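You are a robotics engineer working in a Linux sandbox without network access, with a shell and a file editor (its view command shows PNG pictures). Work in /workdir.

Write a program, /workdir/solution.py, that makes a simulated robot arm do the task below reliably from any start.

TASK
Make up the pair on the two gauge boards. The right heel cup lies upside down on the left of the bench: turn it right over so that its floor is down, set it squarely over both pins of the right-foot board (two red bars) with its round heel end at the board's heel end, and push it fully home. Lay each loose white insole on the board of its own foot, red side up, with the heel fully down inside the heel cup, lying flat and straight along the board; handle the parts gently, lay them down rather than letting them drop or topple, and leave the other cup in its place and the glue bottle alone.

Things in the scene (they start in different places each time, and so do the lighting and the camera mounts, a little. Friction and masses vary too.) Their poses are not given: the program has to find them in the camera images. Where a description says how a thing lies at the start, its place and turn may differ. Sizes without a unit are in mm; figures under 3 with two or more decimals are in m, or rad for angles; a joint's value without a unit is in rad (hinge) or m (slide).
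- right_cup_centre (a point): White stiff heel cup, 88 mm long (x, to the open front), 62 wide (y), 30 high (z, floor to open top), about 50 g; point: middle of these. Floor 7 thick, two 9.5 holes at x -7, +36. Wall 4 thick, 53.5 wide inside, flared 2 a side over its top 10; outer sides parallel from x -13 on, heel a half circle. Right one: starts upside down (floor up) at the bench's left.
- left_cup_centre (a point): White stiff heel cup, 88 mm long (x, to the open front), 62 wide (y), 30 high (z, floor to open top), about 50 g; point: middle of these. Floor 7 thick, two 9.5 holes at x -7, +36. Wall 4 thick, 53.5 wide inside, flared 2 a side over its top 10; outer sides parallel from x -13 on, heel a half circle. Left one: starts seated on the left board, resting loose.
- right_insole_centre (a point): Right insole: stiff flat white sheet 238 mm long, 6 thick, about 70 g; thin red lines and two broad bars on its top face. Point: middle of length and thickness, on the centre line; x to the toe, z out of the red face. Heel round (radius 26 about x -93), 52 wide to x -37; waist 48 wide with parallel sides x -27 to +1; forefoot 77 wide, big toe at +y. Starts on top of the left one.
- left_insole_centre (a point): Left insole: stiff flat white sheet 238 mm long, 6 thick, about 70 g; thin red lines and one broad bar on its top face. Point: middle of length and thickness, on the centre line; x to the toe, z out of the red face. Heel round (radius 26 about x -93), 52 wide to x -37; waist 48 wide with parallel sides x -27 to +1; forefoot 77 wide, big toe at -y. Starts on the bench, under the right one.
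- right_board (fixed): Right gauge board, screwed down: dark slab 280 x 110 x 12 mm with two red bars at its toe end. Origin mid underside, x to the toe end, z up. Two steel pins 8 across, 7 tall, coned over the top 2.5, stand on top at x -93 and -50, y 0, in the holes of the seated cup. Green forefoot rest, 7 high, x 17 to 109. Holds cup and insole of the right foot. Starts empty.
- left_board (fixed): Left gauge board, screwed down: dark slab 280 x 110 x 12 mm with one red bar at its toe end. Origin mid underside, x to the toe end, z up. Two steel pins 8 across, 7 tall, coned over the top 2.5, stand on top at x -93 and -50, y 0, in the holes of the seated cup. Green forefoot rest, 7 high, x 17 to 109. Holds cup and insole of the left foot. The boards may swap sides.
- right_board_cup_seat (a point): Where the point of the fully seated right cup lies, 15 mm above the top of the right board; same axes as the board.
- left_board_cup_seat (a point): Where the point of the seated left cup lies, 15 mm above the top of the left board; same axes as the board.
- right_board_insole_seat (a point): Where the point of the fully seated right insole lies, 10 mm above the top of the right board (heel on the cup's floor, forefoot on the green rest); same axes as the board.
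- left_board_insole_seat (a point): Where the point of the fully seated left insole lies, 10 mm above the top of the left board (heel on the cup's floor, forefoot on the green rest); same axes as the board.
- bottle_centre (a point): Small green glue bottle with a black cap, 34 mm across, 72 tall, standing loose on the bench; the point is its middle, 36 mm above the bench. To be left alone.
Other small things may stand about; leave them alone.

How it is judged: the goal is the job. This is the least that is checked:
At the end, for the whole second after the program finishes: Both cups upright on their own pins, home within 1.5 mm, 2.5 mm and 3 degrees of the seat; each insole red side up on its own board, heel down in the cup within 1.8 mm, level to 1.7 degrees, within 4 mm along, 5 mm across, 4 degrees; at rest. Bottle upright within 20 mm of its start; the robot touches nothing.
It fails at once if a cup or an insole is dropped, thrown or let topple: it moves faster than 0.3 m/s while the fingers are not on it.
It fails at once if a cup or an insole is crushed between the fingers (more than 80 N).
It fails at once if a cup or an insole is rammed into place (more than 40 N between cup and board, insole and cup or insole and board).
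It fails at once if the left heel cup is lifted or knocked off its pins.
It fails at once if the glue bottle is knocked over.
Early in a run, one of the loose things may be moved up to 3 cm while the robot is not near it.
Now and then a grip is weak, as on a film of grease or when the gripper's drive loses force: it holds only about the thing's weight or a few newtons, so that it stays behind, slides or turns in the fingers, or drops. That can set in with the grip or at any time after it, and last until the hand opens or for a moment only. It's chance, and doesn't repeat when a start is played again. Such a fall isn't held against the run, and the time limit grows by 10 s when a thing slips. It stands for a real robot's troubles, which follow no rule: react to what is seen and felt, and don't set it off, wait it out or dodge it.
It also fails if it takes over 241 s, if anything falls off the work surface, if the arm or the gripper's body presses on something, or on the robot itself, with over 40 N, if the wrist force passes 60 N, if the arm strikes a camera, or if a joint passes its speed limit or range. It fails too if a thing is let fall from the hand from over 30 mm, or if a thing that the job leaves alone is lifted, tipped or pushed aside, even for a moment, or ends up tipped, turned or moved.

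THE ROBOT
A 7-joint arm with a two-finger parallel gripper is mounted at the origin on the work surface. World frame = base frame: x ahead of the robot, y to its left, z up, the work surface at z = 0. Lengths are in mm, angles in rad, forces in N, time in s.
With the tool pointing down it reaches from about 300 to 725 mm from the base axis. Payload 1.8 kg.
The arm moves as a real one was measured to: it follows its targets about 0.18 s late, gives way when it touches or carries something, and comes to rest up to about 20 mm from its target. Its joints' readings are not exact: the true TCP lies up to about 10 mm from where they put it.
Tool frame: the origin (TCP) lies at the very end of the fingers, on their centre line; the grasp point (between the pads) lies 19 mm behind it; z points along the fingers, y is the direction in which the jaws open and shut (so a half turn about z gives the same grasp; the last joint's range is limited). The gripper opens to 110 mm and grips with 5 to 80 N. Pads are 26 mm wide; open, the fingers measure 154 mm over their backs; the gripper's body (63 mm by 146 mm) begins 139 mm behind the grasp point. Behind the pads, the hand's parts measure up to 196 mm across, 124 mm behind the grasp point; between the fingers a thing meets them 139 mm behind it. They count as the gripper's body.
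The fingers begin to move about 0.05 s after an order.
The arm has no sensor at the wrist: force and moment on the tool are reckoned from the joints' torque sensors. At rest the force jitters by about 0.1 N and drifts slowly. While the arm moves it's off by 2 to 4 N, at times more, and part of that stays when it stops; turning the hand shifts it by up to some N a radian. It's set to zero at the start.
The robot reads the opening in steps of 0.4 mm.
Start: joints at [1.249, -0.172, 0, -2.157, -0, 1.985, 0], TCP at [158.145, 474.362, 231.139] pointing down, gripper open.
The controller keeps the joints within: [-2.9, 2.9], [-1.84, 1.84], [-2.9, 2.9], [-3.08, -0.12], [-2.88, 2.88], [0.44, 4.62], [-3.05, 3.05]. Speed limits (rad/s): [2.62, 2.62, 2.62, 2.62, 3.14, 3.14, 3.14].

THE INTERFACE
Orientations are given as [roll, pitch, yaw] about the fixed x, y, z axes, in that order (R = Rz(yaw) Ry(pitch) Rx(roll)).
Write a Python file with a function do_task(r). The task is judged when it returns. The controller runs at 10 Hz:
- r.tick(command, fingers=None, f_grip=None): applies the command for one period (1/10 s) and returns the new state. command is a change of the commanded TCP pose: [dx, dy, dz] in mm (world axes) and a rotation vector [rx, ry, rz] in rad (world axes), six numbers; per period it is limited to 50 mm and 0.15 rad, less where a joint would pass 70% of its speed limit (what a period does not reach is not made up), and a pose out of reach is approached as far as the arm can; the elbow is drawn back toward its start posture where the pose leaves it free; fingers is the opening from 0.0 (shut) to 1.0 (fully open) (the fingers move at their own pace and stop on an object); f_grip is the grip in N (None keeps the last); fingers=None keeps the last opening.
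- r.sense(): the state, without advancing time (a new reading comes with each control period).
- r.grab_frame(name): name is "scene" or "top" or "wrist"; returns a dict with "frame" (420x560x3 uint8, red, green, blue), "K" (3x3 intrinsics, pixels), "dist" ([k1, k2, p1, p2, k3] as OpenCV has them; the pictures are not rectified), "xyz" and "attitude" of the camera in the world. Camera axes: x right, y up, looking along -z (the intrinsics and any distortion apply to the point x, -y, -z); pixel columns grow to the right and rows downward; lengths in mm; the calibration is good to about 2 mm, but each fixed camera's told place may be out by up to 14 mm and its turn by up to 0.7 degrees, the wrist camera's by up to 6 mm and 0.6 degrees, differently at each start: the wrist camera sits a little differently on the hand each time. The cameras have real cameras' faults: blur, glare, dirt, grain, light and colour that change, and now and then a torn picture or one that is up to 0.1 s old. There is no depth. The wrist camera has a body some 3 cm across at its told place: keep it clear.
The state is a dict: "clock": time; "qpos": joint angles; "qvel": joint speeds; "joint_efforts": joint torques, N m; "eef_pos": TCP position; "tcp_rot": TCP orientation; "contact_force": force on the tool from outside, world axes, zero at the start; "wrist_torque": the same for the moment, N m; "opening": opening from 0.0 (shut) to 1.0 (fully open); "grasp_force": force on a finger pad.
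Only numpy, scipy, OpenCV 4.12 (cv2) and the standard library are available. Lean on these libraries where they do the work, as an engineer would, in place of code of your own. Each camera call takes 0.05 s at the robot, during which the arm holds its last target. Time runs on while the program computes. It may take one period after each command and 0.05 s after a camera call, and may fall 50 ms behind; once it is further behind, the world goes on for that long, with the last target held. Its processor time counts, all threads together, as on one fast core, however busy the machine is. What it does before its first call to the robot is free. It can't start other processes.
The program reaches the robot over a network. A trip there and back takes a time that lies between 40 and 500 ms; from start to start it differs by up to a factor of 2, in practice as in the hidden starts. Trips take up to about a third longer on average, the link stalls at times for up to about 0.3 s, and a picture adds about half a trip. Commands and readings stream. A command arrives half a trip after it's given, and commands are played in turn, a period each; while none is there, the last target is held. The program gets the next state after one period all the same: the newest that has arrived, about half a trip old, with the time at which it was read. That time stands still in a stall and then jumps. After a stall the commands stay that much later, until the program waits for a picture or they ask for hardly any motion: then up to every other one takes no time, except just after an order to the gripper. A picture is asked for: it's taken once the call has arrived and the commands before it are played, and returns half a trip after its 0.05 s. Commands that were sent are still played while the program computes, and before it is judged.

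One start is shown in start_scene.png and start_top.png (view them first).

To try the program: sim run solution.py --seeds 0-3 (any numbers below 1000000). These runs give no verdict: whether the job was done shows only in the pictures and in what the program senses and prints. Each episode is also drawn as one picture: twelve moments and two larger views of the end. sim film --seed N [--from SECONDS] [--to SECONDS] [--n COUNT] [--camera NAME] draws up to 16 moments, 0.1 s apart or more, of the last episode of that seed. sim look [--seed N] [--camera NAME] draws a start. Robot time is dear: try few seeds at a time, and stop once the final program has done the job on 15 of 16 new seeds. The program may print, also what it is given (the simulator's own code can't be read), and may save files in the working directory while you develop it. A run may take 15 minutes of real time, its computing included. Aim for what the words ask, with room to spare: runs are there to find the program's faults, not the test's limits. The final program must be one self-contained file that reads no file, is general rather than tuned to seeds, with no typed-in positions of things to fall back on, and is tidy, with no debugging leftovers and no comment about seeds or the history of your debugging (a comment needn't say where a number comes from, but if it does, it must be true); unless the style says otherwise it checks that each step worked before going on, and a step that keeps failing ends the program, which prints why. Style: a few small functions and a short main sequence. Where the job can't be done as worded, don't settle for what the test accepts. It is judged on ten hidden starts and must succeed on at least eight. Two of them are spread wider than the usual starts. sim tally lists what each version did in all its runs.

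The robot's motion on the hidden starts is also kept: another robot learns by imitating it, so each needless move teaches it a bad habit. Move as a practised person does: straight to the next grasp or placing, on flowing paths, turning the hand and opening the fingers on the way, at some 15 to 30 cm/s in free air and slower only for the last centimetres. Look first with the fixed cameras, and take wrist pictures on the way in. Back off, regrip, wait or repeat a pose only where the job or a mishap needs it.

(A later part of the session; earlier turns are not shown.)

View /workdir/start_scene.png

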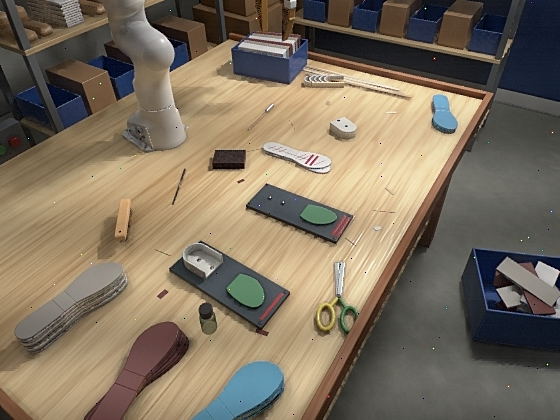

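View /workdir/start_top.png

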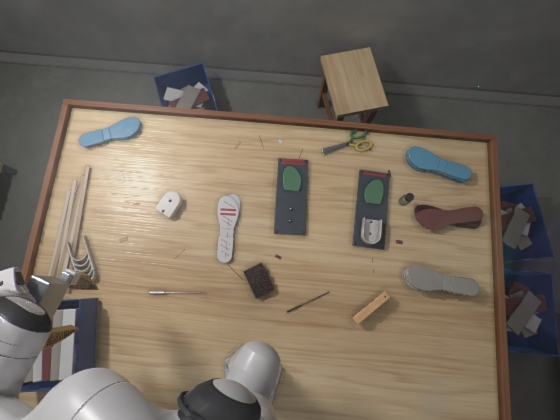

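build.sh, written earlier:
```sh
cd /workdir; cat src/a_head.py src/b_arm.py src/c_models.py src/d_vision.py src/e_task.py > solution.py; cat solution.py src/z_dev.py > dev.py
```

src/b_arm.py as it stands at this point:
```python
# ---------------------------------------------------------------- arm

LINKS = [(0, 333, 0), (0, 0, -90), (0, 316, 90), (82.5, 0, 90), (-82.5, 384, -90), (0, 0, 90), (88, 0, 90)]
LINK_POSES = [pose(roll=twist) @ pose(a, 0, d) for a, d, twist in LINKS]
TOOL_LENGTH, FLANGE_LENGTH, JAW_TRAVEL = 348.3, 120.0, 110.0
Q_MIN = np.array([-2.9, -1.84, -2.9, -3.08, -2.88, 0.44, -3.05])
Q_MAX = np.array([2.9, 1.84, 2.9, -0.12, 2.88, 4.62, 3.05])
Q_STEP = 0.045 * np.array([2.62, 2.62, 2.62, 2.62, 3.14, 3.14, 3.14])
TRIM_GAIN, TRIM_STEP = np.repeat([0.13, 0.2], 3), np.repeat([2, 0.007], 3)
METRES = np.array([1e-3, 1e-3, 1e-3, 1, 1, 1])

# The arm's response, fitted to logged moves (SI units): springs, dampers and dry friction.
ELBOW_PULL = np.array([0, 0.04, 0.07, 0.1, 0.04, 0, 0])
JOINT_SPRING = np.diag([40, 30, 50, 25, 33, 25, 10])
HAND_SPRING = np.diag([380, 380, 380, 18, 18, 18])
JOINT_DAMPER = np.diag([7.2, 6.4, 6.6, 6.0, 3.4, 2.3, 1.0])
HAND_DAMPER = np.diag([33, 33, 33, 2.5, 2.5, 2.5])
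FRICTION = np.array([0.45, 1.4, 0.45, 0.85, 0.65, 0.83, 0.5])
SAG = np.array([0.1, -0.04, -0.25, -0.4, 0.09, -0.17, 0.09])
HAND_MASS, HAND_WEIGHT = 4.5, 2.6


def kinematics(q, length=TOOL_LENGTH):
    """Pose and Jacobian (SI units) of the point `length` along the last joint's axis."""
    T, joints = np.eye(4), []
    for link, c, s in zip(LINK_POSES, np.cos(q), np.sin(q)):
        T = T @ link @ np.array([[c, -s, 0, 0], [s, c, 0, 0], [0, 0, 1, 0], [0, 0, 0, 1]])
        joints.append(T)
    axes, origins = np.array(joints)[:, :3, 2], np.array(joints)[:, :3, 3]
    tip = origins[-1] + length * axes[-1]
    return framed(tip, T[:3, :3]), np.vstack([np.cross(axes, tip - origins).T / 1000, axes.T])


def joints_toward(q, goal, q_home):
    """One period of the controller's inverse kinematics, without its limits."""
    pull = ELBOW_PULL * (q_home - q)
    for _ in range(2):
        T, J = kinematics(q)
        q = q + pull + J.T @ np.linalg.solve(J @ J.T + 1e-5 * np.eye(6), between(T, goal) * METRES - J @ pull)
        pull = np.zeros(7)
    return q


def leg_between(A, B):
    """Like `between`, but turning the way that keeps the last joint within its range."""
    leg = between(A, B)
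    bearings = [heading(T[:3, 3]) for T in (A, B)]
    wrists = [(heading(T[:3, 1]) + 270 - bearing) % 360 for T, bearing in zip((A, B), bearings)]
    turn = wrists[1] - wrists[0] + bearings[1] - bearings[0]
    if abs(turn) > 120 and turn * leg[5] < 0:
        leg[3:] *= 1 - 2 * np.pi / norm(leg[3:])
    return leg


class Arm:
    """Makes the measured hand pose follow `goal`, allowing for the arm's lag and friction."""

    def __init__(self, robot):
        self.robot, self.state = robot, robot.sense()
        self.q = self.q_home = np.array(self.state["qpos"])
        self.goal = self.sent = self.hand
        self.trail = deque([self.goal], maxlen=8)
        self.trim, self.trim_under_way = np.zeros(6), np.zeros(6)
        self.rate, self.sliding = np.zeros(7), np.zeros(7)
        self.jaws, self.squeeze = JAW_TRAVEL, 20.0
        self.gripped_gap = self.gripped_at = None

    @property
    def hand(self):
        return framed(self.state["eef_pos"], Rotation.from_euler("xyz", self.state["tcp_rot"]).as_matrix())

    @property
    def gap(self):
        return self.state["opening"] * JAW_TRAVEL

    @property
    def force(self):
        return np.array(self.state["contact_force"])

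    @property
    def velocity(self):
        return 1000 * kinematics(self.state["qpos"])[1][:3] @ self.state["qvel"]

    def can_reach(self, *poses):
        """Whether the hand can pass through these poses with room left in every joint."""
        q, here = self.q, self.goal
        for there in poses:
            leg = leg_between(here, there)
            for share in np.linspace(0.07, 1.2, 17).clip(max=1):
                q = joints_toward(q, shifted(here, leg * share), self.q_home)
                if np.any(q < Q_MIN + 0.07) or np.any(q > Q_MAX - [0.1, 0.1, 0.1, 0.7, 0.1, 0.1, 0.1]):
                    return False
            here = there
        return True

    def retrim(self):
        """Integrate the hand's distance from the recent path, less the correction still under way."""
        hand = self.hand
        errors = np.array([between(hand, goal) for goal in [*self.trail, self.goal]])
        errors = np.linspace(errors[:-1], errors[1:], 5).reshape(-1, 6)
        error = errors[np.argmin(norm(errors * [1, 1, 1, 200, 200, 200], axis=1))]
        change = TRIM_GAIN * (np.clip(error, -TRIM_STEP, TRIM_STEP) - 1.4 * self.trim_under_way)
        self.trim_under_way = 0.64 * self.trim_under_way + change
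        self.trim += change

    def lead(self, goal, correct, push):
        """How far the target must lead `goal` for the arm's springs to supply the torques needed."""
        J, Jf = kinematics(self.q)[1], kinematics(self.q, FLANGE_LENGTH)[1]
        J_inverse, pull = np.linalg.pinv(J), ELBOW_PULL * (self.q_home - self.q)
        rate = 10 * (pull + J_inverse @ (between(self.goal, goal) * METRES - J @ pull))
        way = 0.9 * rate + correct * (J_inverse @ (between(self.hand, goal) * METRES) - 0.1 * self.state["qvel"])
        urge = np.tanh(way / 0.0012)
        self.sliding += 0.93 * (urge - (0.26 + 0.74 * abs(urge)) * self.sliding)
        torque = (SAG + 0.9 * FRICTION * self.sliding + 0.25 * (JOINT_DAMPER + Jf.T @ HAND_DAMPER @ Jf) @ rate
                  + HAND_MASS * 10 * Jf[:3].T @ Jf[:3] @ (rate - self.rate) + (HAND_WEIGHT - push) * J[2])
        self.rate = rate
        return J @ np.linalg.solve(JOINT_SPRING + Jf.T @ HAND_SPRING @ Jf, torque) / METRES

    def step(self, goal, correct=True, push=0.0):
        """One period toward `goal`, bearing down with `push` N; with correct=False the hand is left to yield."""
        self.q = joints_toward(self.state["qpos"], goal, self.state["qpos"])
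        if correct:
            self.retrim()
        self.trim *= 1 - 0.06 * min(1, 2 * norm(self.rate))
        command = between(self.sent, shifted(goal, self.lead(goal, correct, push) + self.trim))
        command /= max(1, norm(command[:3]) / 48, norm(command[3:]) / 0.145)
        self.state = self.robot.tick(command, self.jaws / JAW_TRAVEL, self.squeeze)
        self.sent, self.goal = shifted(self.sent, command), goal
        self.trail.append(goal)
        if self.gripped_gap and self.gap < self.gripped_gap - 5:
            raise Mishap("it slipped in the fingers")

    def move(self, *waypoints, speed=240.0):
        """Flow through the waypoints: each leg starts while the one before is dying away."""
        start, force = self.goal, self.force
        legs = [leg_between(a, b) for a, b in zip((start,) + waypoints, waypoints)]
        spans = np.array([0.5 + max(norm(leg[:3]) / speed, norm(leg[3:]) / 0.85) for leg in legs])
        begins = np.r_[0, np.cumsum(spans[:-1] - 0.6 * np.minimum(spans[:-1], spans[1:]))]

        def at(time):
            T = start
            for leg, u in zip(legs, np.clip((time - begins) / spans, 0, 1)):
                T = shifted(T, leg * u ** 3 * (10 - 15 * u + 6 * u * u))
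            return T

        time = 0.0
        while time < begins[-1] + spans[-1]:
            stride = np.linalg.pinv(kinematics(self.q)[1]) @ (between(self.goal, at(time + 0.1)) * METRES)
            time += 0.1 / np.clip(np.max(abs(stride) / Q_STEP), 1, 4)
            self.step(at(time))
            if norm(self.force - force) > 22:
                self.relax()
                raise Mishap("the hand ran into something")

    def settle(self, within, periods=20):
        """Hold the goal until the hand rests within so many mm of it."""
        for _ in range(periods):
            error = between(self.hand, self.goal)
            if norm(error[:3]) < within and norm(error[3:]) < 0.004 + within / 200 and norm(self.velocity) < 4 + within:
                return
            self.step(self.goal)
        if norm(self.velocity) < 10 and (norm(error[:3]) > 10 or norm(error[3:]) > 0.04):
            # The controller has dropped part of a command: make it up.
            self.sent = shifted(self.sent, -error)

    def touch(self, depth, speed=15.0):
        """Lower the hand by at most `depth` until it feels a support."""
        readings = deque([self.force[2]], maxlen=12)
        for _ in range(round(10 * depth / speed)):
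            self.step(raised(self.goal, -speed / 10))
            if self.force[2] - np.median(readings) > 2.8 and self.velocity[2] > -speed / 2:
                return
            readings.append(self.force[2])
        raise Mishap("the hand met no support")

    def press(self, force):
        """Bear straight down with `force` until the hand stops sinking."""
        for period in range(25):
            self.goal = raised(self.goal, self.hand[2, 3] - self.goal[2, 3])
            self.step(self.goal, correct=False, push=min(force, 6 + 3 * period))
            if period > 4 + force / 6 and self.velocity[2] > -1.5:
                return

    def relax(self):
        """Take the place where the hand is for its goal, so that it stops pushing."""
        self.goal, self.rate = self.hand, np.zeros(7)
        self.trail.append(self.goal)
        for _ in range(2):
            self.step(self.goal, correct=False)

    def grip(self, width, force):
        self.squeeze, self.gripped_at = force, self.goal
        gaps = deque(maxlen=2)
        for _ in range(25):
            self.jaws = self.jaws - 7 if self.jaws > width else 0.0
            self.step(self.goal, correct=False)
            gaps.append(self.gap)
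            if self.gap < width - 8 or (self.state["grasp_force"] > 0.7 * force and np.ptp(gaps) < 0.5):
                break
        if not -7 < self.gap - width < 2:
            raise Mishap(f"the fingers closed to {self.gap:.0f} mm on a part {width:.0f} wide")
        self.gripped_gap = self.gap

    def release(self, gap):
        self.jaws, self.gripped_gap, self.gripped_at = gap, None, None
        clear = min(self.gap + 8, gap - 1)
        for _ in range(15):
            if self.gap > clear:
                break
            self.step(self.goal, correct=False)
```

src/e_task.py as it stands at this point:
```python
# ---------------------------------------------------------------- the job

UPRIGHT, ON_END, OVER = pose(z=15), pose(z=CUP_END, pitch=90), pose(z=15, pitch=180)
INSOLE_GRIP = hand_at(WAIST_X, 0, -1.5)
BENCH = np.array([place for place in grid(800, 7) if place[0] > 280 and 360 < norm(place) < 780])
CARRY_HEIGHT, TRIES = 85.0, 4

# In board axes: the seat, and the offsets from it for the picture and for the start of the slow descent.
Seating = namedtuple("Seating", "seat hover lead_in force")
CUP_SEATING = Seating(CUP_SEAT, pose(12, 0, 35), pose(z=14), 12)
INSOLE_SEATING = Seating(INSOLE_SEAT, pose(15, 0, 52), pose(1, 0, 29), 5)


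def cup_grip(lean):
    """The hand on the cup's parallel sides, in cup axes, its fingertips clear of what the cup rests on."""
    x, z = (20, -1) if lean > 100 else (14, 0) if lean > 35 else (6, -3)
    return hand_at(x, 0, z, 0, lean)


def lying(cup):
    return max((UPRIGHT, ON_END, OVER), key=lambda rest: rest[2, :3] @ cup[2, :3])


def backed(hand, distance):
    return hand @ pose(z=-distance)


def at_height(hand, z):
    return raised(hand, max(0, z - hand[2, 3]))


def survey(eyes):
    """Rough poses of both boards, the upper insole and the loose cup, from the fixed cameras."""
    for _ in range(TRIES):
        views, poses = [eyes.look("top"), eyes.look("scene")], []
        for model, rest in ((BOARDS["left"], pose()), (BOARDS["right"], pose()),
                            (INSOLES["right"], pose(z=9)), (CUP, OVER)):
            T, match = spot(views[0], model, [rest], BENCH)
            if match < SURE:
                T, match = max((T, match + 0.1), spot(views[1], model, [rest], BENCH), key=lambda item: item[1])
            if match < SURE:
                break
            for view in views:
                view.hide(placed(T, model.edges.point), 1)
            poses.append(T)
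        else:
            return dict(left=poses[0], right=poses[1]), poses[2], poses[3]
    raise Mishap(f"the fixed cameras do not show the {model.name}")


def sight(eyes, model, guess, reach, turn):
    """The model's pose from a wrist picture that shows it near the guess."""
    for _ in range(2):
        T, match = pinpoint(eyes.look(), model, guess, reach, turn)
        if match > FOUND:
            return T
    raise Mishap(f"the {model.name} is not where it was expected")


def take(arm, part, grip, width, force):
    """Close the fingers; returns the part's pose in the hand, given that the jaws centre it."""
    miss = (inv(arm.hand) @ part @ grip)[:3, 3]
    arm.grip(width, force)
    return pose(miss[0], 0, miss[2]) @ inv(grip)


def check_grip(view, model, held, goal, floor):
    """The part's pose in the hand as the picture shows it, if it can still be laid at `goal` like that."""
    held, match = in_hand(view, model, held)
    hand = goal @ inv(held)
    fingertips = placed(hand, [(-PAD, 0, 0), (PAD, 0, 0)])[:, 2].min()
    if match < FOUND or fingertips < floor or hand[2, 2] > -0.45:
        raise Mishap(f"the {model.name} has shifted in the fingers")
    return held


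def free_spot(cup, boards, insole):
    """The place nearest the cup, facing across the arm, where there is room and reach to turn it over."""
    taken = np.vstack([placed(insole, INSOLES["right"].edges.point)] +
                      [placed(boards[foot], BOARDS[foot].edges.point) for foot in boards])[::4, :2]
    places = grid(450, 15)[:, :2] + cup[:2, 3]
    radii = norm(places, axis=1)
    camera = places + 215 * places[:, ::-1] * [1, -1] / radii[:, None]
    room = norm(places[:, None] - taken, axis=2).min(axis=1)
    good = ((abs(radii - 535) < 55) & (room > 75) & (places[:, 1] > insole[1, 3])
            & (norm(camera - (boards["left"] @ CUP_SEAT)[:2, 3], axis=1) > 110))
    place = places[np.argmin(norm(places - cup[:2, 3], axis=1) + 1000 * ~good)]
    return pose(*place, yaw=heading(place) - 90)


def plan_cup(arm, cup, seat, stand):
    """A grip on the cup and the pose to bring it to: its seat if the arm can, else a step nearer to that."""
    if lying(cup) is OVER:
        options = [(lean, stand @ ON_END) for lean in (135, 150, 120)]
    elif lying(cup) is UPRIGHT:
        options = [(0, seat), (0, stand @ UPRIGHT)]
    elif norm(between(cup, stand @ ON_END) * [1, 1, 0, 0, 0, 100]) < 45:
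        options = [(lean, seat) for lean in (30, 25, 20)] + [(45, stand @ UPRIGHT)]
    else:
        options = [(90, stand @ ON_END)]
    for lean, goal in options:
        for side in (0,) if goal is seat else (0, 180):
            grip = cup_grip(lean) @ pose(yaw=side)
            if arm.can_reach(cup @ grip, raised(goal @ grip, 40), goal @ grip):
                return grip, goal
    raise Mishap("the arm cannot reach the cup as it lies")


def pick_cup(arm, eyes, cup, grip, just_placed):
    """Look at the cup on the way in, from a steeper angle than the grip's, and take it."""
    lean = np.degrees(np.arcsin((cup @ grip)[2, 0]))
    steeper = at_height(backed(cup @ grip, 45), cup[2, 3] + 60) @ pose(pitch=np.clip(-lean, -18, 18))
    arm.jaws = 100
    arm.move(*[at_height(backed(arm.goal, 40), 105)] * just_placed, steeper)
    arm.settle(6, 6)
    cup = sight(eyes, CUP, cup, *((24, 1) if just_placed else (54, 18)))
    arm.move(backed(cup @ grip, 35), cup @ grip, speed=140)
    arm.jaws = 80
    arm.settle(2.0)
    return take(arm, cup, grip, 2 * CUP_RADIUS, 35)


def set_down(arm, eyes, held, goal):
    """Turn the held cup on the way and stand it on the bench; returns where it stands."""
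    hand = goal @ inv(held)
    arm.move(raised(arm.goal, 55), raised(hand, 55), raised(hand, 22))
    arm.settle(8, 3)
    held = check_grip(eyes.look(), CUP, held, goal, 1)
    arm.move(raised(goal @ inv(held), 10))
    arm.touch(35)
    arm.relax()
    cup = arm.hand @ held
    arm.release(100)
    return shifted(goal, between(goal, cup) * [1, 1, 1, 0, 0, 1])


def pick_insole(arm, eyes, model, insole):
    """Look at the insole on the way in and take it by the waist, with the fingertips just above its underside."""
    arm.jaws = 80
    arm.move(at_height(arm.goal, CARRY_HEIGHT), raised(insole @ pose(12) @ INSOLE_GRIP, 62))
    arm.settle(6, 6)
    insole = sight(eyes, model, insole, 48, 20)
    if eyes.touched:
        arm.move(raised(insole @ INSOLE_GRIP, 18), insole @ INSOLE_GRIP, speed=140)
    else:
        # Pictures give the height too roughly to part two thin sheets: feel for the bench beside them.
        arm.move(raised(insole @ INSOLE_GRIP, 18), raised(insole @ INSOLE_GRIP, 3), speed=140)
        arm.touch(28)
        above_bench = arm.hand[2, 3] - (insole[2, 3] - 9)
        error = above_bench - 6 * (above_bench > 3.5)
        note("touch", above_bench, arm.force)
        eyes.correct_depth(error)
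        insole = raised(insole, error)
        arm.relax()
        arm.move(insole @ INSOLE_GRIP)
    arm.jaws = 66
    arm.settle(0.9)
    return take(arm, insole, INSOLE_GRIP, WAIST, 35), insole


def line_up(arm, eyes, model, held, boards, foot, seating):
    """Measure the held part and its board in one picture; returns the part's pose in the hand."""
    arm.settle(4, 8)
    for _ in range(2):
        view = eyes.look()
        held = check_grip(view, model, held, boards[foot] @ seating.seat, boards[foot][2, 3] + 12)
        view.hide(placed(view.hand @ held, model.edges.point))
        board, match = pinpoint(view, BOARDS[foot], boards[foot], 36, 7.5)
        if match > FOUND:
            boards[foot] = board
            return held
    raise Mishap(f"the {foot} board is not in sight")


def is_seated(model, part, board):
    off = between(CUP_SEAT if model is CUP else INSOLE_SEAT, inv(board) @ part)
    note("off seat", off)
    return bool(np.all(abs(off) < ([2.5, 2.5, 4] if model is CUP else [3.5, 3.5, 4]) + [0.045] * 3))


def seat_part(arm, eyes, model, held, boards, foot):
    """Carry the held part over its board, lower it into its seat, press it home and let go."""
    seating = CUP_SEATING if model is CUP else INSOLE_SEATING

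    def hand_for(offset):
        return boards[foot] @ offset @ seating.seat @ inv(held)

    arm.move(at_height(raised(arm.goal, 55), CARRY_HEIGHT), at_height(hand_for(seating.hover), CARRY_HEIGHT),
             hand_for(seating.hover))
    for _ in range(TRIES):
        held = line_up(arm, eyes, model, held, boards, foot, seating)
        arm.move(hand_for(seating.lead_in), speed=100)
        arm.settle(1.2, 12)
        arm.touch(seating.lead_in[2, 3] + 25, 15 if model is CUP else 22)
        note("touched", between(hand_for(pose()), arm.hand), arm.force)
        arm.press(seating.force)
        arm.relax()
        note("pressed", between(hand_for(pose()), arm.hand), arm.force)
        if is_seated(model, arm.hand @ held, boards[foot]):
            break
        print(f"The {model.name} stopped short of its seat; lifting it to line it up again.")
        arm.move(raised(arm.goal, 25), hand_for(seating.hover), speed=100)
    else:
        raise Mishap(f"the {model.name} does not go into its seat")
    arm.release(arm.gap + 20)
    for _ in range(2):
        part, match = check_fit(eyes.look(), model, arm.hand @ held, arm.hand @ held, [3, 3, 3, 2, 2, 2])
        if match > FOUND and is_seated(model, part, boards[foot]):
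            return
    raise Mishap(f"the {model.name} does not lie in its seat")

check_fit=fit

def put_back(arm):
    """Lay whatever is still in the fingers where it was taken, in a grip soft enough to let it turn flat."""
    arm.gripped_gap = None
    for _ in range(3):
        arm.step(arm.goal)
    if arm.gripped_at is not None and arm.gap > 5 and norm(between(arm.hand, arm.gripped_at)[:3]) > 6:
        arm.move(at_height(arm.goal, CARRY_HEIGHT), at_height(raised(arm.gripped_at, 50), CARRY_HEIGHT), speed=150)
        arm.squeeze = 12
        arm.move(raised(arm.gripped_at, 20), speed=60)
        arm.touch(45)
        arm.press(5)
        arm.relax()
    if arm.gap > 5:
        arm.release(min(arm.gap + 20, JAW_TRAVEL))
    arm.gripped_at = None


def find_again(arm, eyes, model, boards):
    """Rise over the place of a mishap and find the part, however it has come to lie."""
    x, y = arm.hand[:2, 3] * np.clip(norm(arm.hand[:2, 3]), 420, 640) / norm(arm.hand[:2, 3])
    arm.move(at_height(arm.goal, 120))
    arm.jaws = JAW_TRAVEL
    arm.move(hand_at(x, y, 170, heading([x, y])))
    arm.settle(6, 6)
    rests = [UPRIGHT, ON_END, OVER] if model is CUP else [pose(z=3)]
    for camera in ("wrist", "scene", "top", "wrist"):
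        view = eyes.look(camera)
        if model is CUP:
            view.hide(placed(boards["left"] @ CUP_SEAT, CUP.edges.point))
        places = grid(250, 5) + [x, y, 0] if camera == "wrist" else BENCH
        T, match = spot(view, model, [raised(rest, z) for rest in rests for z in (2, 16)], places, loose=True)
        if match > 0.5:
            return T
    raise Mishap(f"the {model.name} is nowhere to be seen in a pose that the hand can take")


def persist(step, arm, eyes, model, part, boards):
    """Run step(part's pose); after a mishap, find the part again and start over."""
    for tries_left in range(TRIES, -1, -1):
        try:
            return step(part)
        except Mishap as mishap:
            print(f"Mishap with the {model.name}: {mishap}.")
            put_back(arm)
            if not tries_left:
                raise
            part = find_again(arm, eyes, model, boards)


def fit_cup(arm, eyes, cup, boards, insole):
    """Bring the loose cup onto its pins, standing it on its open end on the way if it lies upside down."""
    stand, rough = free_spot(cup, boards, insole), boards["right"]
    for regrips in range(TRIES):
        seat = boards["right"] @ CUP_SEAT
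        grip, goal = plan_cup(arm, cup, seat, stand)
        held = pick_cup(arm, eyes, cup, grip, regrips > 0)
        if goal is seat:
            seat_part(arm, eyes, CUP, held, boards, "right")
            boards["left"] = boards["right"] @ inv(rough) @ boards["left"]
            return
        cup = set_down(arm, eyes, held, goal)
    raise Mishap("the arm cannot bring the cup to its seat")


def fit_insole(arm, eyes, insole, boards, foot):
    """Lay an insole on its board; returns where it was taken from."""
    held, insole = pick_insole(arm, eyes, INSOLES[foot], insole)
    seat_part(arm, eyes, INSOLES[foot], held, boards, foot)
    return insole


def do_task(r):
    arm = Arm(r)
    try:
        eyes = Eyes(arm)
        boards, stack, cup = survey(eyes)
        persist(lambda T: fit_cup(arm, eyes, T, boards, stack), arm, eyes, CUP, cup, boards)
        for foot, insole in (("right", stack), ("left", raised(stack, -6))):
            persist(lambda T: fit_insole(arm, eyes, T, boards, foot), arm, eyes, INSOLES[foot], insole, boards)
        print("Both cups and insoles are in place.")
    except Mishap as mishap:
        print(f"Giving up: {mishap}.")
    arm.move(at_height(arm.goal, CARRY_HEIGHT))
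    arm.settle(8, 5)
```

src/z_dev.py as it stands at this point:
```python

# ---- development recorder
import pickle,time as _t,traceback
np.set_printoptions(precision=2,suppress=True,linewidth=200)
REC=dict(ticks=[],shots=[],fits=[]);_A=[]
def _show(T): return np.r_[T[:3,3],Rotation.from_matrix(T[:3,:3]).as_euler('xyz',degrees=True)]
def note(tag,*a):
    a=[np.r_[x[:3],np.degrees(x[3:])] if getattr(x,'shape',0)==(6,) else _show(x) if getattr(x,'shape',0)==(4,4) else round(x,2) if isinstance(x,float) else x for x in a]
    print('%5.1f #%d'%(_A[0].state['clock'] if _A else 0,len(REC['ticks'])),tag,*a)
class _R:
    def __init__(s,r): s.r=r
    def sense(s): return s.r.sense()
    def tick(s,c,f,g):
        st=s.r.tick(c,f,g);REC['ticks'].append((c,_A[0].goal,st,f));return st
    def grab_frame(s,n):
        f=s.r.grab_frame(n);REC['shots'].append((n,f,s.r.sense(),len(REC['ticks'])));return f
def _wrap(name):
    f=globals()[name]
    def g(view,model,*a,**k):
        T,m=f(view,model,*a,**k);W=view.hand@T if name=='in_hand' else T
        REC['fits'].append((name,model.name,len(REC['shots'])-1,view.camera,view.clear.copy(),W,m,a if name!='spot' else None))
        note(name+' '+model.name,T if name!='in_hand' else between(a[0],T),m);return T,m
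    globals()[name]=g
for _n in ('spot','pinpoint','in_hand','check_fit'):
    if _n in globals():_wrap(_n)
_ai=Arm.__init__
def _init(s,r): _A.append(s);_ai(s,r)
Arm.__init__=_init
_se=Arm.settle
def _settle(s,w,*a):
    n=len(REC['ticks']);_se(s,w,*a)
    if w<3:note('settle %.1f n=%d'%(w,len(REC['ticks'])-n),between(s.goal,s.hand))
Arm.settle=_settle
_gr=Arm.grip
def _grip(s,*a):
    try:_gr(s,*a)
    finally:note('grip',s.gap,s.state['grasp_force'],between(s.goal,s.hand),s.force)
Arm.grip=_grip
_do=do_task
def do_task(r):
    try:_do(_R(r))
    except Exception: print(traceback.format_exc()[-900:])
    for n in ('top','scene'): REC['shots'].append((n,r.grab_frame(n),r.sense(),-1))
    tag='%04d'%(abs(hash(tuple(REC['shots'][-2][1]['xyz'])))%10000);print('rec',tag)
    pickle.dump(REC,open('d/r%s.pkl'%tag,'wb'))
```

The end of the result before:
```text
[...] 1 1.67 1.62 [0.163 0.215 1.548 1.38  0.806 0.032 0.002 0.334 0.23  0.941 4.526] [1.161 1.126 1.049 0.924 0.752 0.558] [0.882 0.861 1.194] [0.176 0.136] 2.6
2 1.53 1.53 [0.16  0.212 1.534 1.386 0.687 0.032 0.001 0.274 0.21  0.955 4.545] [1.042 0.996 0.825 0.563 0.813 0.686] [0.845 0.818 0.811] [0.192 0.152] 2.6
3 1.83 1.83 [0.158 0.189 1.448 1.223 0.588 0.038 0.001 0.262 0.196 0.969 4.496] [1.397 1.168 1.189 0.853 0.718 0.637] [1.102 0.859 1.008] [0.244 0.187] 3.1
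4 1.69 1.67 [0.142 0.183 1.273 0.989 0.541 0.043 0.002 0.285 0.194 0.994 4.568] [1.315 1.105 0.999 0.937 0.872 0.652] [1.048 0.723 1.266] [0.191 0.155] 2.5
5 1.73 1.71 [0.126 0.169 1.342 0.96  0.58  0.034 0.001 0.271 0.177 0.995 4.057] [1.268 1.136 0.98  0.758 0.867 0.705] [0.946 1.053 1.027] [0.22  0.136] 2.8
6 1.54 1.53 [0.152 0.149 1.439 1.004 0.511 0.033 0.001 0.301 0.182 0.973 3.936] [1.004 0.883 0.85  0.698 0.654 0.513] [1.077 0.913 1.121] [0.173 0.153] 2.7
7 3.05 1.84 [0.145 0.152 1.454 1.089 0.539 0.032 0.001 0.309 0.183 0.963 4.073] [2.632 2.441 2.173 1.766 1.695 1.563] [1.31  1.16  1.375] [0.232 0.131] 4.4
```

```bash
cd /workdir; python3 - <<'E'
s=open('src/b_arm.py').read()
s=s.replace("np.repeat([0.13, 0.2], 3), np.repeat([2, 0.007], 3)","0.17, np.repeat([4, 0.014], 3)").replace("- 1.4 * self.trim_u","- 1.15 * self.trim_u").replace("way = 0.9 *","way = 0.6 *").replace("1 - 0.06 *","1 - 0.035 *").replace("(0.26 + 0.74 *","(0.3 + 0.7 *").replace("0.9 * FRICTION","0.95 * FRICTION").replace("0.25 * (JOINT_D","0.22 * (JOINT_D").replace("= 4.5, 2.6","= 4.2, 2.6")
s=s.replace('''so that it stops pushing."""''','''and only rest it on what it touches."""''')
s=s.replace('''        for _ in range(2):
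            self.step(self.goal, correct=False)''','''        for _ in range(2):
            self.step(self.goal, correct=False, push=REST_FORCE)''').replace('''                break
            self.step(self.goal, correct=False)

''','''                break
            self.step(self.goal, correct=False, push=REST_FORCE)

''').replace("METRES = np","REST_FORCE = 2.5\nMETRES = np")
open('src/b_arm.py','w').write(s)
s=open('src/e_task.py').read()
s=s.replace("else (6, -3)","else (6, -1.5)")
open('src/e_task.py','w').write(s)
s=open('src/z_dev.py').read()
s=s.replace("        note(name+","        if name!='spot' or len(REC['ticks']) or m<.65: note(name+")
open('src/z_dev.py','w').write(s)
E
sh build.sh; sim run dev.py --seeds 3-6
```

```text
seed 3: ran (2.91 s, 0.33 s of it while the program computed)
  peaks (forces smoothed over 0.04 s; joint_speed as a share of its limit): {'wrist_N': 0.04, 'joint_speed': 0.0}
  printed:
    Traceback (most recent call last):
      File "/workdir/dev.py", line 942, in do_task
        try:_do(_R(r))
            ~~~^^^^^^^
      File "/workdir/dev.py", line 893, in do_task
        boards, stack, cup = survey(eyes)
                             ~~~~~~^^^^^^
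      File "/workdir/dev.py", line 642, in survey
        T, match = spot(views[0], model, [rest], BENCH)
        ^^^^^^^^
    TypeError: cannot unpack non-iterable NoneType object
    
    rec 3290
seed 4: ran (2.51 s, 0.27 s of it while the program computed)
  peaks (forces smoothed over 0.04 s; joint_speed as a share of its limit): {'wrist_N': 0.04, 'joint_speed': 0.0}
  printed:
    Traceback (most recent call last):
      File "/workdir/dev.py", line 942, in do_task
        try:_do(_R(r))
            ~~~^^^^^^^
      File "/workdir/dev.py", line 893, in do_task
        boards, stack, cup = survey(eyes)
                             ~~~~~~^^^^^^
      File "/workdir/dev.py", line 642, in survey
        T, match = spot(views[0], model, [rest], BENCH)
        ^^^^^^^^
    TypeError: cannot unpack non-iterable NoneType object
    
    rec 8553
seed 5: ran (2.73 s, 0.38 s of it while the program computed)
  peaks (forces smoothed over 0.04 s; joint_speed as a share of its limit): {'wrist_N': 0.04, 'joint_speed': 0.0}
  printed:
    Traceback (most recent call last):
      File "/workdir/dev.py", line 942, in do_task
        try:_do(_R(r))
            ~~~^^^^^^^
      File "/workdir/dev.py", line 893, in do_task
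        boards, stack, cup = survey(eyes)
                             ~~~~~~^^^^^^
      File "/workdir/dev.py", line 642, in survey
        T, match = spot(views[0], model, [rest], BENCH)
        ^^^^^^^^
    TypeError: cannot unpack non-iterable NoneType object
    
    rec 8643
seed 6: ran (3.0 s, 0.34 s of it while the program computed)
  peaks (forces smoothed over 0.04 s; joint_speed as a share of its limit): {'wrist_N': 0.04, 'joint_speed': 0.0}
  printed:
    Traceback (most recent call last):
      File "/workdir/dev.py", line 942, in do_task
        try:_do(_R(r))
            ~~~^^^^^^^
      File "/workdir/dev.py", line 893, in do_task
        boards, stack, cup = survey(eyes)
                             ~~~~~~^^^^^^
      File "/workdir/dev.py", line 642, in survey
        T, match = spot(views[0], model, [rest], BENCH)
        ^^^^^^^^
    TypeError: cannot unpack non-iterable NoneType object
    
    rec 0473
4 run
```

```bash
cd /workdir; sed -i 's/else between(a\[0\],T),m);return T,m/else between(a[0],T),m)\n        return T,m/' src/z_dev.py; sh build.sh; sim run dev.py --seeds 3-6
```

```text
seed 3: ran (58.27 s, 1.85 s of it while the program computed)
  peaks (forces smoothed over 0.04 s; joint_speed as a share of its limit): {'wrist_N': 11.75, 'joint_speed': 0.47}
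  printed:
      5.5 #35 pinpoint heel cup [443.54 431.39  18.53 179.75   0.56 114.03] 0.95
      7.1 #50 settle 2.0 n=3 [-0.07  1.45 -0.42 -0.11 -0.11  0.32]
      7.8 #57 grip 59.57 35.0 [ 1.32  2.2   1.51  0.1  -0.02 -0.  ] [-1.33 -2.78 -2.29]
     11.5 #91 in_hand heel cup [ 2.89  0.59 -0.89 -0.15 -0.46  0.2 ] 0.57
     17.2 #144 pinpoint heel cup [426.25 395.95  44.99 -26.24  89.55 -73.15] 0.82
     19.5 #166 settle 2.0 n=10 [0.85 0.72 1.23 0.21 0.06 0.01]
     20.2 #173 grip 59.57 34.99 [ 0.09 -0.15  0.54 -0.02  0.02  0.05] [-0.49 -1.3  -0.98]
     24.3 #211 in_hand heel cup [ 3.18 -0.02  5.56 -0.18 10.94 -0.22] 0.93
     24.3 #211 pinpoint right board [602.09 -30.25   6.69  -0.2   -0.81  -5.72] 0.88
     26.4 #231 settle 1.2 n=12 [ 1.17 -1.04  2.09 -0.2  -0.19 -0.06]
     27.8 #244 touched [ 0.04 -0.81 -0.51 -0.01 -0.1  -0.07] [-2.77 -2.62  1.8 ]
     28.7 #254 pressed [-0.34 -1.17 -1.2   0.12 -0.09 -0.42] [-1.82 -3.39 10.49]
     28.7 #254 off seat [-0.23 -1.19 -1.2   0.13 -0.07 -0.42]
     29.3 #257 check_fit heel cup [516.24 -22.83  32.44   0.25  -0.8   -6.11] 0.91
     29.3 #257 off seat [ 0.21 -1.27 -0.03  0.44  0.01 -0.39]
     31.7 #278 pinpoint right insole [633.3  101.47  14.06   0.21  -0.49   3.08] 0.94
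     34.3 #303 touch -1.34 [-0.65 -0.89  3.01]
     35.4 #314 settle 0.9 n=3 [ 0.36 -0.35 -0.18  0.   -0.16 -0.02]
     36.1 #321 grip 41.35 35.01 [ 0.02 -0.15 -0.29  0.03 -0.11 -0.01] [ 0.27 -1.86 -0.94]
     38.5 #341 in_hand right insole [-0.36 -0.8  -0.21  0.8  -0.71 -0.08] 0.93
     38.5 #341 pinpoint right board [602.5  -34.82   1.06  -0.34  -0.32  -6.15] 0.8
     39.8 #353 settle 1.2 n=3 [ 0.59  0.08 -0.66 -0.02 -0.04 -0.05]
     41.5 #370 touched [ 1.78  0.24  3.02 -0.   -0.18 -0.01] [-0.65 -1.53  1.59]
     42.3 #378 pressed [ 2.69  0.21  2.56  0.05 -0.38 -0.03] [-1.27 -1.65  4.48]
     42.3 #378 off seat [ 2.65  0.47  2.63  0.09 -0.37 -0.03]
     42.9 #381 check_fit right insole [599.27 -33.93  25.92   1.74  -0.59  -6.14] 0.83
     42.9 #381 off seat [ 2.83  0.39  2.88  2.08 -0.27  0.01]
     44.9 #399 pinpoint left insole [615.14 107.47   5.99   0.22  -0.42  -9.09] 0.94
     46.6 #414 settle 0.9 n=3 [ 0.28 -0.81  0.26 -0.1   0.03  0.17]
     47.3 #421 grip 41.35 35.02 [ 0.21 -0.55  0.43 -0.04  0.04  0.09] [ 0.93 -1.86 -0.79]
     50.6 #452 in_hand left insole [-0.66  0.59 -0.57 -0.46 -0.4  -0.16] 0.89
     50.6 #452 pinpoint left board [ 514.9  -295.98    2.36   -0.46   -0.52   -0.31] 0.72
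     52.3 #468 settle 1.2 n=7 [ 0.6   0.37  0.89 -0.01 -0.07  0.04]
     53.9 #484 touched [ 1.07  0.06  1.23 -0.01 -0.04 -0.  ] [-0.91 -0.88  1.6 ]
     54.7 #492 pressed [ 1.95 -0.45  1.06 -0.16 -0.19 -0.02] [-0.46 -1.53  5.9 ]
     54.7 #492 off seat [ 1.95 -0.45  1.08 -0.16 -0.19 -0.02]
     55.3 #495 check_fit left insole [ 510.71 -296.31   25.59   -1.89    0.07   -0.37] 0.82
     55.3 #495 off seat [ 2.02 -0.54  1.26 -1.43  0.59 -0.05]
    Both cups and insoles are in place.
    rec 3290
seed 4: ran (62.58 s, 1.76 s of it while the program computed)
  peaks (forces smoothed over 0.04 s; joint_speed as a share of its limit): {'wrist_N': 41.47, 'joint_speed': 0.5}
  printed:
      4.5 #26 pinpoint heel cup [470.96 523.    19.63 179.88   0.89 163.13] 0.88
      6.7 #47 settle 2.0 n=9 [ 1.02  1.28 -0.44  0.18 -0.09  0.25]
      7.3 #53 grip 59.57 35.0 [ 0.5   0.47 -0.53  0.05 -0.06  0.17] [3.89 2.52 1.5 ]
     10.8 #86 in_hand heel cup [ 1.05  0.27 -0.01  0.45  0.79  0.85] 0.69
     16.1 #136 pinpoint heel cup [ 387.96  432.74   44.65  -68.93   89.74 -110.73] 0.78
     18.3 #157 settle 2.0 n=9 [0.59 0.42 1.35 0.13 0.06 0.02]
     18.9 #163 grip 59.57 35.0 [-0.03 -0.24  0.75 -0.03  0.06  0.03] [4.4  2.1  1.32]
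     23.4 #206 in_hand heel cup [ 0.3  -0.11  1.89 -0.33  0.45  0.35] 0.94
     23.4 #206 pinpoint right board [ 538.18 -235.36    5.36   -0.14   -0.4    -5.46] 0.91
     25.4 #225 settle 1.2 n=12 [ 1.82  1.22  1.35  0.23 -0.28  0.1 ]
     26.6 #237 touched [ 0.73  0.25  1.05  0.19 -0.31  0.03] [-14.     8.93  18.34]
     27.6 #247 pressed [ 0.87  0.46  0.55 -0.28 -0.54 -0.03] [-3.51  4.43 11.87]
     27.6 #247 off seat [ 0.83  0.54  0.51 -0.22 -0.56 -0.03]
     28.1 #250 check_fit heel cup [ 452.78 -226.77   32.74   -0.22   -0.47   -5.3 ] 0.96
     28.1 #250 off seat [ 0.36  0.35  0.97 -0.08 -0.08  0.16]
     32.0 #286 pinpoint right insole [537.68 251.28  13.41   0.36  -0.18  30.45] 0.93
     34.1 #306 touch 0.03 [0.56 1.89 3.87]
     35.7 #322 settle 0.9 n=8 [ 0.67  0.19  0.23  0.06 -0.1  -0.  ]
     36.5 #330 grip 44.5 35.01 [ 0.31  0.2   0.08  0.06 -0.04  0.01] [0.32 2.3  0.25]
     40.2 #364 in_hand right insole [-0.   -0.92 -0.11  1.18 -0.22 -0.11] 0.93
     40.2 #364 pinpoint right board [ 538.61 -235.08    1.68   -0.16   -0.2    -5.73] 0.92
     42.3 #384 settle 1.2 n=12 [-1.16  0.42 -0.81  0.02  0.15 -0.  ]
     43.8 #399 touched [ 1.17  0.44  3.41  0.04 -0.02 -0.01] [-0.08  4.35  5.35]
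     44.6 #407 pressed [ 1.2   0.44  3.3   0.1  -0.05 -0.03] [-0.03  4.52  6.26]
     44.6 #407 off seat [ 1.16  0.54  3.31  0.1  -0.04 -0.03]
     45.1 #410 check_fit right insole [ 533.9  -234.04   26.69    1.22   -0.13   -5.79] 0.85
     45.1 #410 off seat [ 1.3   0.49  3.03  1.39  0.07 -0.05]
     48.4 #441 pinpoint left insole [525.   237.66   6.97   0.1   -0.17  29.55] 0.94
     51.6 #472 settle 0.9 n=20 [-0.9  -0.39 -0.54 -0.03  0.1  -0.02]
     52.4 #479 grip 44.85 35.0 [-0.41 -0.31 -0.33 -0.06  0.05 -0.01] [ 1.88  2.46 -0.65]
     55.1 #504 in_hand left insole [-0.44  0.55 -0.11 -0.24 -0.19 -0.22] 0.94
     55.1 #504 pinpoint left board [632.07 -19.51   3.6   -0.29  -0.79  -7.09] 0.75
     56.6 #518 settle 1.2 n=5 [ 0.43  0.09  0.52 -0.   -0.02 -0.02]
     58.2 #534 touched [ 0.73 -0.11  1.43 -0.04  0.   -0.01] [-1.49  2.33  7.45]
     59.0 #542 pressed [ 1.22 -0.06  1.3   0.05 -0.1  -0.02] [-0.49  2.24  6.86]
     59.0 #542 off seat [ 1.23  0.08  1.3   0.06 -0.09 -0.02]
     59.7 #546 check_fit left insole [627.13 -18.78  26.85  -1.    -0.17  -7.03] 0.83
     59.7 #546 off seat [ 1.33 -0.    1.32 -0.71  0.62  0.06]
    Both cups and insoles are in place.
    rec 8553
seed 5: ran (66.6 s, 1.93 s of it while the program computed)
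  peaks (forces smoothed over 0.04 s; joint_speed as a share of its limit): {'wrist_N': 9.81, 'joint_speed': 0.7}
  printed:
      5.3 #33 pinpoint heel cup [495.73 483.74  19.59 179.87   0.57 121.35] 0.88
      6.8 #47 settle 2.0 n=2 [-0.16  1.08  0.27  0.24  0.11  0.11]
      7.4 #53 grip 59.57 35.0 [0.12 2.13 1.15 0.14 0.07 0.07] [ 3.72 -6.01 -2.36]
     11.0 #86 in_hand heel cup [2.38 0.26 1.68 0.67 0.41 0.81] 0.8
     16.3 #137 pinpoint heel cup [ 416.99  395.77   43.24  -89.6    89.88 -135.98] 0.62
     18.5 #158 settle 2.0 n=8 [0.72 0.68 1.33 0.18 0.05 0.01]
     19.1 #164 grip 59.57 34.98 [ 0.07 -0.09  0.77 -0.01  0.05  0.03] [ 4.6  -4.14 -2.32]
     23.2 #203 in_hand heel cup [-0.33 -0.09  0.62  0.02  1.31  0.93] 0.82
     23.2 #203 pinpoint right board [650.33 -65.92   5.26   0.09  -0.67  -7.2 ] 0.83
     25.2 #222 settle 1.2 n=12 [-2.26  1.13  1.84  0.07  0.02  0.06]
     26.5 #235 touched [ 0.24 -0.16  1.49 -0.   -0.09 -0.06] [-4.54  0.05  6.08]
     27.4 #245 pressed [-1.9  -0.52  0.95  0.01 -0.06 -0.31] [ 2.36 -0.94  9.08]
     27.4 #245 off seat [-1.81 -0.73  0.97  0.01 -0.06 -0.31]
     28.3 #249 check_fit heel cup [563.41 -55.93  33.03   1.09  -1.11  -7.25] 0.93
     28.3 #249 off seat [-1.16 -0.94  1.8   1.   -0.44 -0.04]
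     31.2 #276 pinpoint right insole [450.84 253.62  13.06   0.09  -0.5   13.46] 0.95
     33.4 #297 touch -0.67 [ 2.4  -1.64  5.53]
     34.7 #310 settle 0.9 n=5 [ 0.33  0.7   0.45  0.1  -0.11 -0.  ]
     35.3 #316 grip 44.85 35.05 [-0.04 -0.31 -0.83 -0.02 -0.01 -0.01] [ 2.49 -0.56  0.28]
     38.7 #346 in_hand right insole [-0.13 -0.73 -1.43  1.37 -0.08 -0.13] 0.92
     38.7 #346 pinpoint right board [648.41 -68.65  12.8    0.06  -0.83  -7.89] 0.67
     40.0 #358 settle 1.2 n=4 [-0.04 -0.19  0.83  0.02 -0.    0.03]
     41.9 #378 touched [ 1.13 -0.75 -7.77 -0.07 -0.09  0.03] [ 2.46 -1.01  3.86]
     42.7 #386 pressed [ 1.37 -0.65 -7.94  0.03 -0.14  0.03] [ 1.37 -1.66  6.61]
     42.7 #386 off seat [ 1.33 -0.46 -7.93  0.05 -0.13  0.03]
    The right insole stopped short of its seat; lifting it to line it up again.
     44.5 #401 in_hand right insole [ 0.01  0.02 -0.06  0.04 -0.04 -0.04] 0.94
     44.5 #401 pinpoint right board [651.23 -71.41   2.64  -0.28  -0.43  -7.87] 0.84
     45.7 #412 settle 1.2 n=2 [ 0.8  -0.34 -0.74 -0.07  0.06 -0.01]
     47.3 #428 touched [ 1.44  0.03  2.58 -0.03 -0.12  0.  ] [ 2.09 -0.57  3.17]
     48.1 #436 pressed [ 2.02 -0.01  2.44 -0.   -0.24 -0.01] [1.62 0.04 5.49]
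     48.1 #436 off seat [ 2.01  0.25  2.48  0.03 -0.24 -0.01]
     48.6 #439 check_fit right insole [647.22 -70.52  26.62   1.43  -0.55  -7.94] 0.83
     48.6 #439 off seat [ 2.08  0.22  2.01  1.71 -0.12 -0.07]
     51.5 #465 pinpoint left insole [461.44 244.32   6.74   0.2   -0.58   7.33] 0.94
     53.8 #487 settle 0.9 n=11 [ 0.28 -0.01 -0.15 -0.03 -0.06 -0.06]
     54.6 #495 grip 44.85 35.03 [ 0.05 -0.01 -0.45 -0.04 -0.03 -0.05] [ 1.68 -0.76  3.08]
     59.1 #536 in_hand left insole [-0.23  0.61 -0.1  -0.08 -0.45 -0.16] 0.92
     59.1 #536 pinpoint left board [ 473.27 -410.32    0.38   -0.64   -0.59   -4.49] 0.8
     60.7 #551 settle 1.2 n=6 [ 0.76 -0.46  0.31 -0.13 -0.01  0.1 ]
     62.4 #568 touched [ 1.53 -0.9   4.02 -0.2  -0.13 -0.02] [ 1.3  -0.03  4.27]
     63.2 #576 pressed [ 1.81 -1.06  3.96 -0.22 -0.19 -0.06] [ 1.59 -0.67  5.92]
     63.2 #576 off seat [ 1.92 -0.97  3.98 -0.21 -0.2  -0.06]
     63.8 #579 check_fit left insole [ 468.93 -410.79   26.23   -1.69    0.25   -4.54] 0.85
     63.8 #579 off seat [ 1.97 -1.09  3.88 -1.06  0.83 -0.03]
    Both cups and insoles are in place.
    rec 8643
seed 6: ran (93.41 s, 5.28 s of it while the program computed)
  peaks (forces smoothed over 0.04 s; joint_speed as a share of its limit): {'wrist_N': 14.04, 'joint_speed': 0.5}
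  printed:
      5.8 #38 pinpoint heel cup [628.34 299.67  17.98 179.68   0.77 101.84] 0.9
      7.5 #53 settle 2.0 n=3 [ 0.96  0.9   0.5   0.12 -0.07  0.12]
      8.2 #60 grip 59.57 35.0 [ 1.72  1.61  2.06  0.1  -0.01  0.05] [-1.67 -3.42 -0.35]
     11.8 #93 in_hand heel cup [ 2.35 -0.4   1.46 -0.03  0.41  0.86] 0.82
     18.2 #152 pinpoint heel cup [523.49 259.57  44.73 -34.52  89.46 -97.82] 0.83
     20.5 #174 settle 2.0 n=10 [ 0.97  0.35  1.54  0.2  -0.02  0.01]
     21.3 #182 grip 58.52 35.0 [-0.2  -0.42  0.52 -0.07  0.    0.05] [-1.47 -3.29 -1.26]
     25.8 #223 in_hand heel cup [-0.65 -0.75  3.04 -0.84  0.13  0.35] 0.97
     25.8 #223 pinpoint right board [ 521.69 -216.09    2.      0.06   -1.2    -3.89] 0.84
     27.8 #242 settle 1.2 n=12 [ 1.65 -0.45  0.39  0.01 -0.1  -0.04]
     29.0 #254 touched [-0.66  0.5   3.45 -0.05 -0.2   0.03] [-1.71 -2.65  5.3 ]
     30.0 #264 pressed [-0.79  0.6   3.09 -0.05 -0.25 -0.05] [-1.88 -2.41 14.69]
     30.0 #264 off seat [-0.76  0.55  3.09 -0.03 -0.25 -0.05]
     30.6 #267 check_fit heel cup [ 434.39 -209.71   29.57    0.04   -0.46   -3.8 ] 0.97
     30.6 #267 off seat [-0.94  0.47  2.4  -0.02  0.75  0.09]
     33.9 #297 pinpoint right insole [548.34  93.8   12.19   0.17  -0.49   0.76] 0.91
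     36.1 #318 touch 0.12 [-0.59 -1.79  3.8 ]
     37.9 #335 settle 0.9 n=9 [ 0.52 -0.24  0.57  0.03 -0.14 -0.03]
     38.7 #344 grip 41.7 35.0 [-0.37  0.14 -0.7   0.06  0.02  0.  ] [ 1.47 -3.24 -0.53]
     42.1 #373 in_hand right insole [-0.16 -1.43 -1.33  0.64 -0.38 -0.  ] 0.88
     42.1 #373 pinpoint right board [ 523.87 -215.13    1.2     0.09   -0.71   -3.83] 0.79
     44.1 #392 settle 1.2 n=11 [-0.73  0.27  0.88  0.   -0.    0.  ]
     45.7 #408 touched [ 0.55 -0.06  2.35 -0.05  0.04  0.01] [-0.05 -1.39  6.99]
     46.5 #416 pressed [ 1.99 -0.13  2.22 -0.02 -0.27 -0.03] [-0.2  -1.35  6.19]
     46.5 #416 off seat [ 2.01  0.    2.26 -0.   -0.27 -0.03]
     47.3 #420 check_fit right insole [ 519.63 -214.86   25.69    0.9    -0.54   -3.9 ] 0.82
     47.3 #420 off seat [ 2.06  0.02  2.54  0.81  0.17 -0.08]
     50.2 #445 pinpoint left insole [564.2   97.91   7.23   0.02  -0.68  -7.58] 0.93
     52.9 #471 settle 0.9 n=15 [ 0.28 -0.55  0.62 -0.07 -0.   -0.03]
     53.7 #479 grip 39.95 35.0 [-0.34 -0.13  0.19 -0.06  0.06 -0.15] [ 1.2  -2.01  0.73]
    Mishap with the left insole: the fingers closed to 40 mm on a part 48 wide.
     57.1 #509 spot left insole [565.41  95.24   7.15   1.52  -0.52  -7.78] 0.95
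     59.8 #524 pinpoint left insole [563.93  97.09   6.27   1.3   -0.64  -7.57] 0.93
     62.3 #548 settle 0.9 n=13 [-0.46 -0.68  0.05 -0.04  0.05 -0.06]
     63.1 #556 grip 41.0 35.0 [-0.36 -0.67  0.12 -0.04  0.04 -0.06] [ 1.27 -2.51 -0.65]
    Mishap with the left insole: the fingers closed to 41 mm on a part 48 wide.
     66.2 #584 spot left insole [565.39  94.14   7.22   1.33  -0.59  -7.71] 0.95
     68.9 #599 pinpoint left insole [563.88  96.     6.27   1.1   -0.61  -7.51] 0.93
     71.4 #623 settle 0.9 n=13 [-0.35  0.38  0.05  0.04  0.02  0.  ]
     72.1 #630 grip 41.0 35.01 [-0.3   0.39  0.02  0.04  0.01  0.  ] [ 1.21 -3.83  0.65]
    Mishap with the left insole: the fingers closed to 41 mm on a part 48 wide.
     75.3 #659 spot left insole [565.38  94.06   7.11   1.38  -0.52  -7.76] 0.95
     77.9 #674 pinpoint left insole [563.84  95.95   6.28   1.19  -0.71  -7.54] 0.93
     79.5 #688 settle 0.9 n=3 [ 0.32  0.1  -0.04 -0.01  0.05  0.05]
     82.0 #713 grip 47.3 1.53 [ 0.6   0.09  0.63 -0.   -0.01  0.05] [ 0.04 -3.12  0.99]
    Mishap with the left insole: it slipped in the fingers.
     85.1 #741 spot left insole [567.23 104.03   6.63   0.77  -0.44 -10.04] 0.96
     87.7 #756 pinpoint left insole [565.4  106.16   6.26   0.7   -0.71  -9.86] 0.94
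     89.3 #771 settle 0.9 n=4 [ 0.28 -0.69 -0.37 -0.07  0.05  0.03]
     89.9 #777 grip 33.99 14.93 [ 0.63 -0.81  1.27 -0.05 -0.08  0.02] [-0.69 -5.83  8.33]
    Mishap with the left insole: the fingers closed to 34 mm on a part 48 wide.
    Giving up: the fingers closed to 34 mm on a part 48 wide.
    rec 0473
seed 3 drawn, picture: /workdir/pics/film_29_3.png
seed 4 drawn, picture: /workdir/pics/film_29_4.png
seed 5 drawn, picture: /workdir/pics/film_29_5.png
seed 6 drawn, picture: /workdir/pics/film_29_6.png
4 run
```

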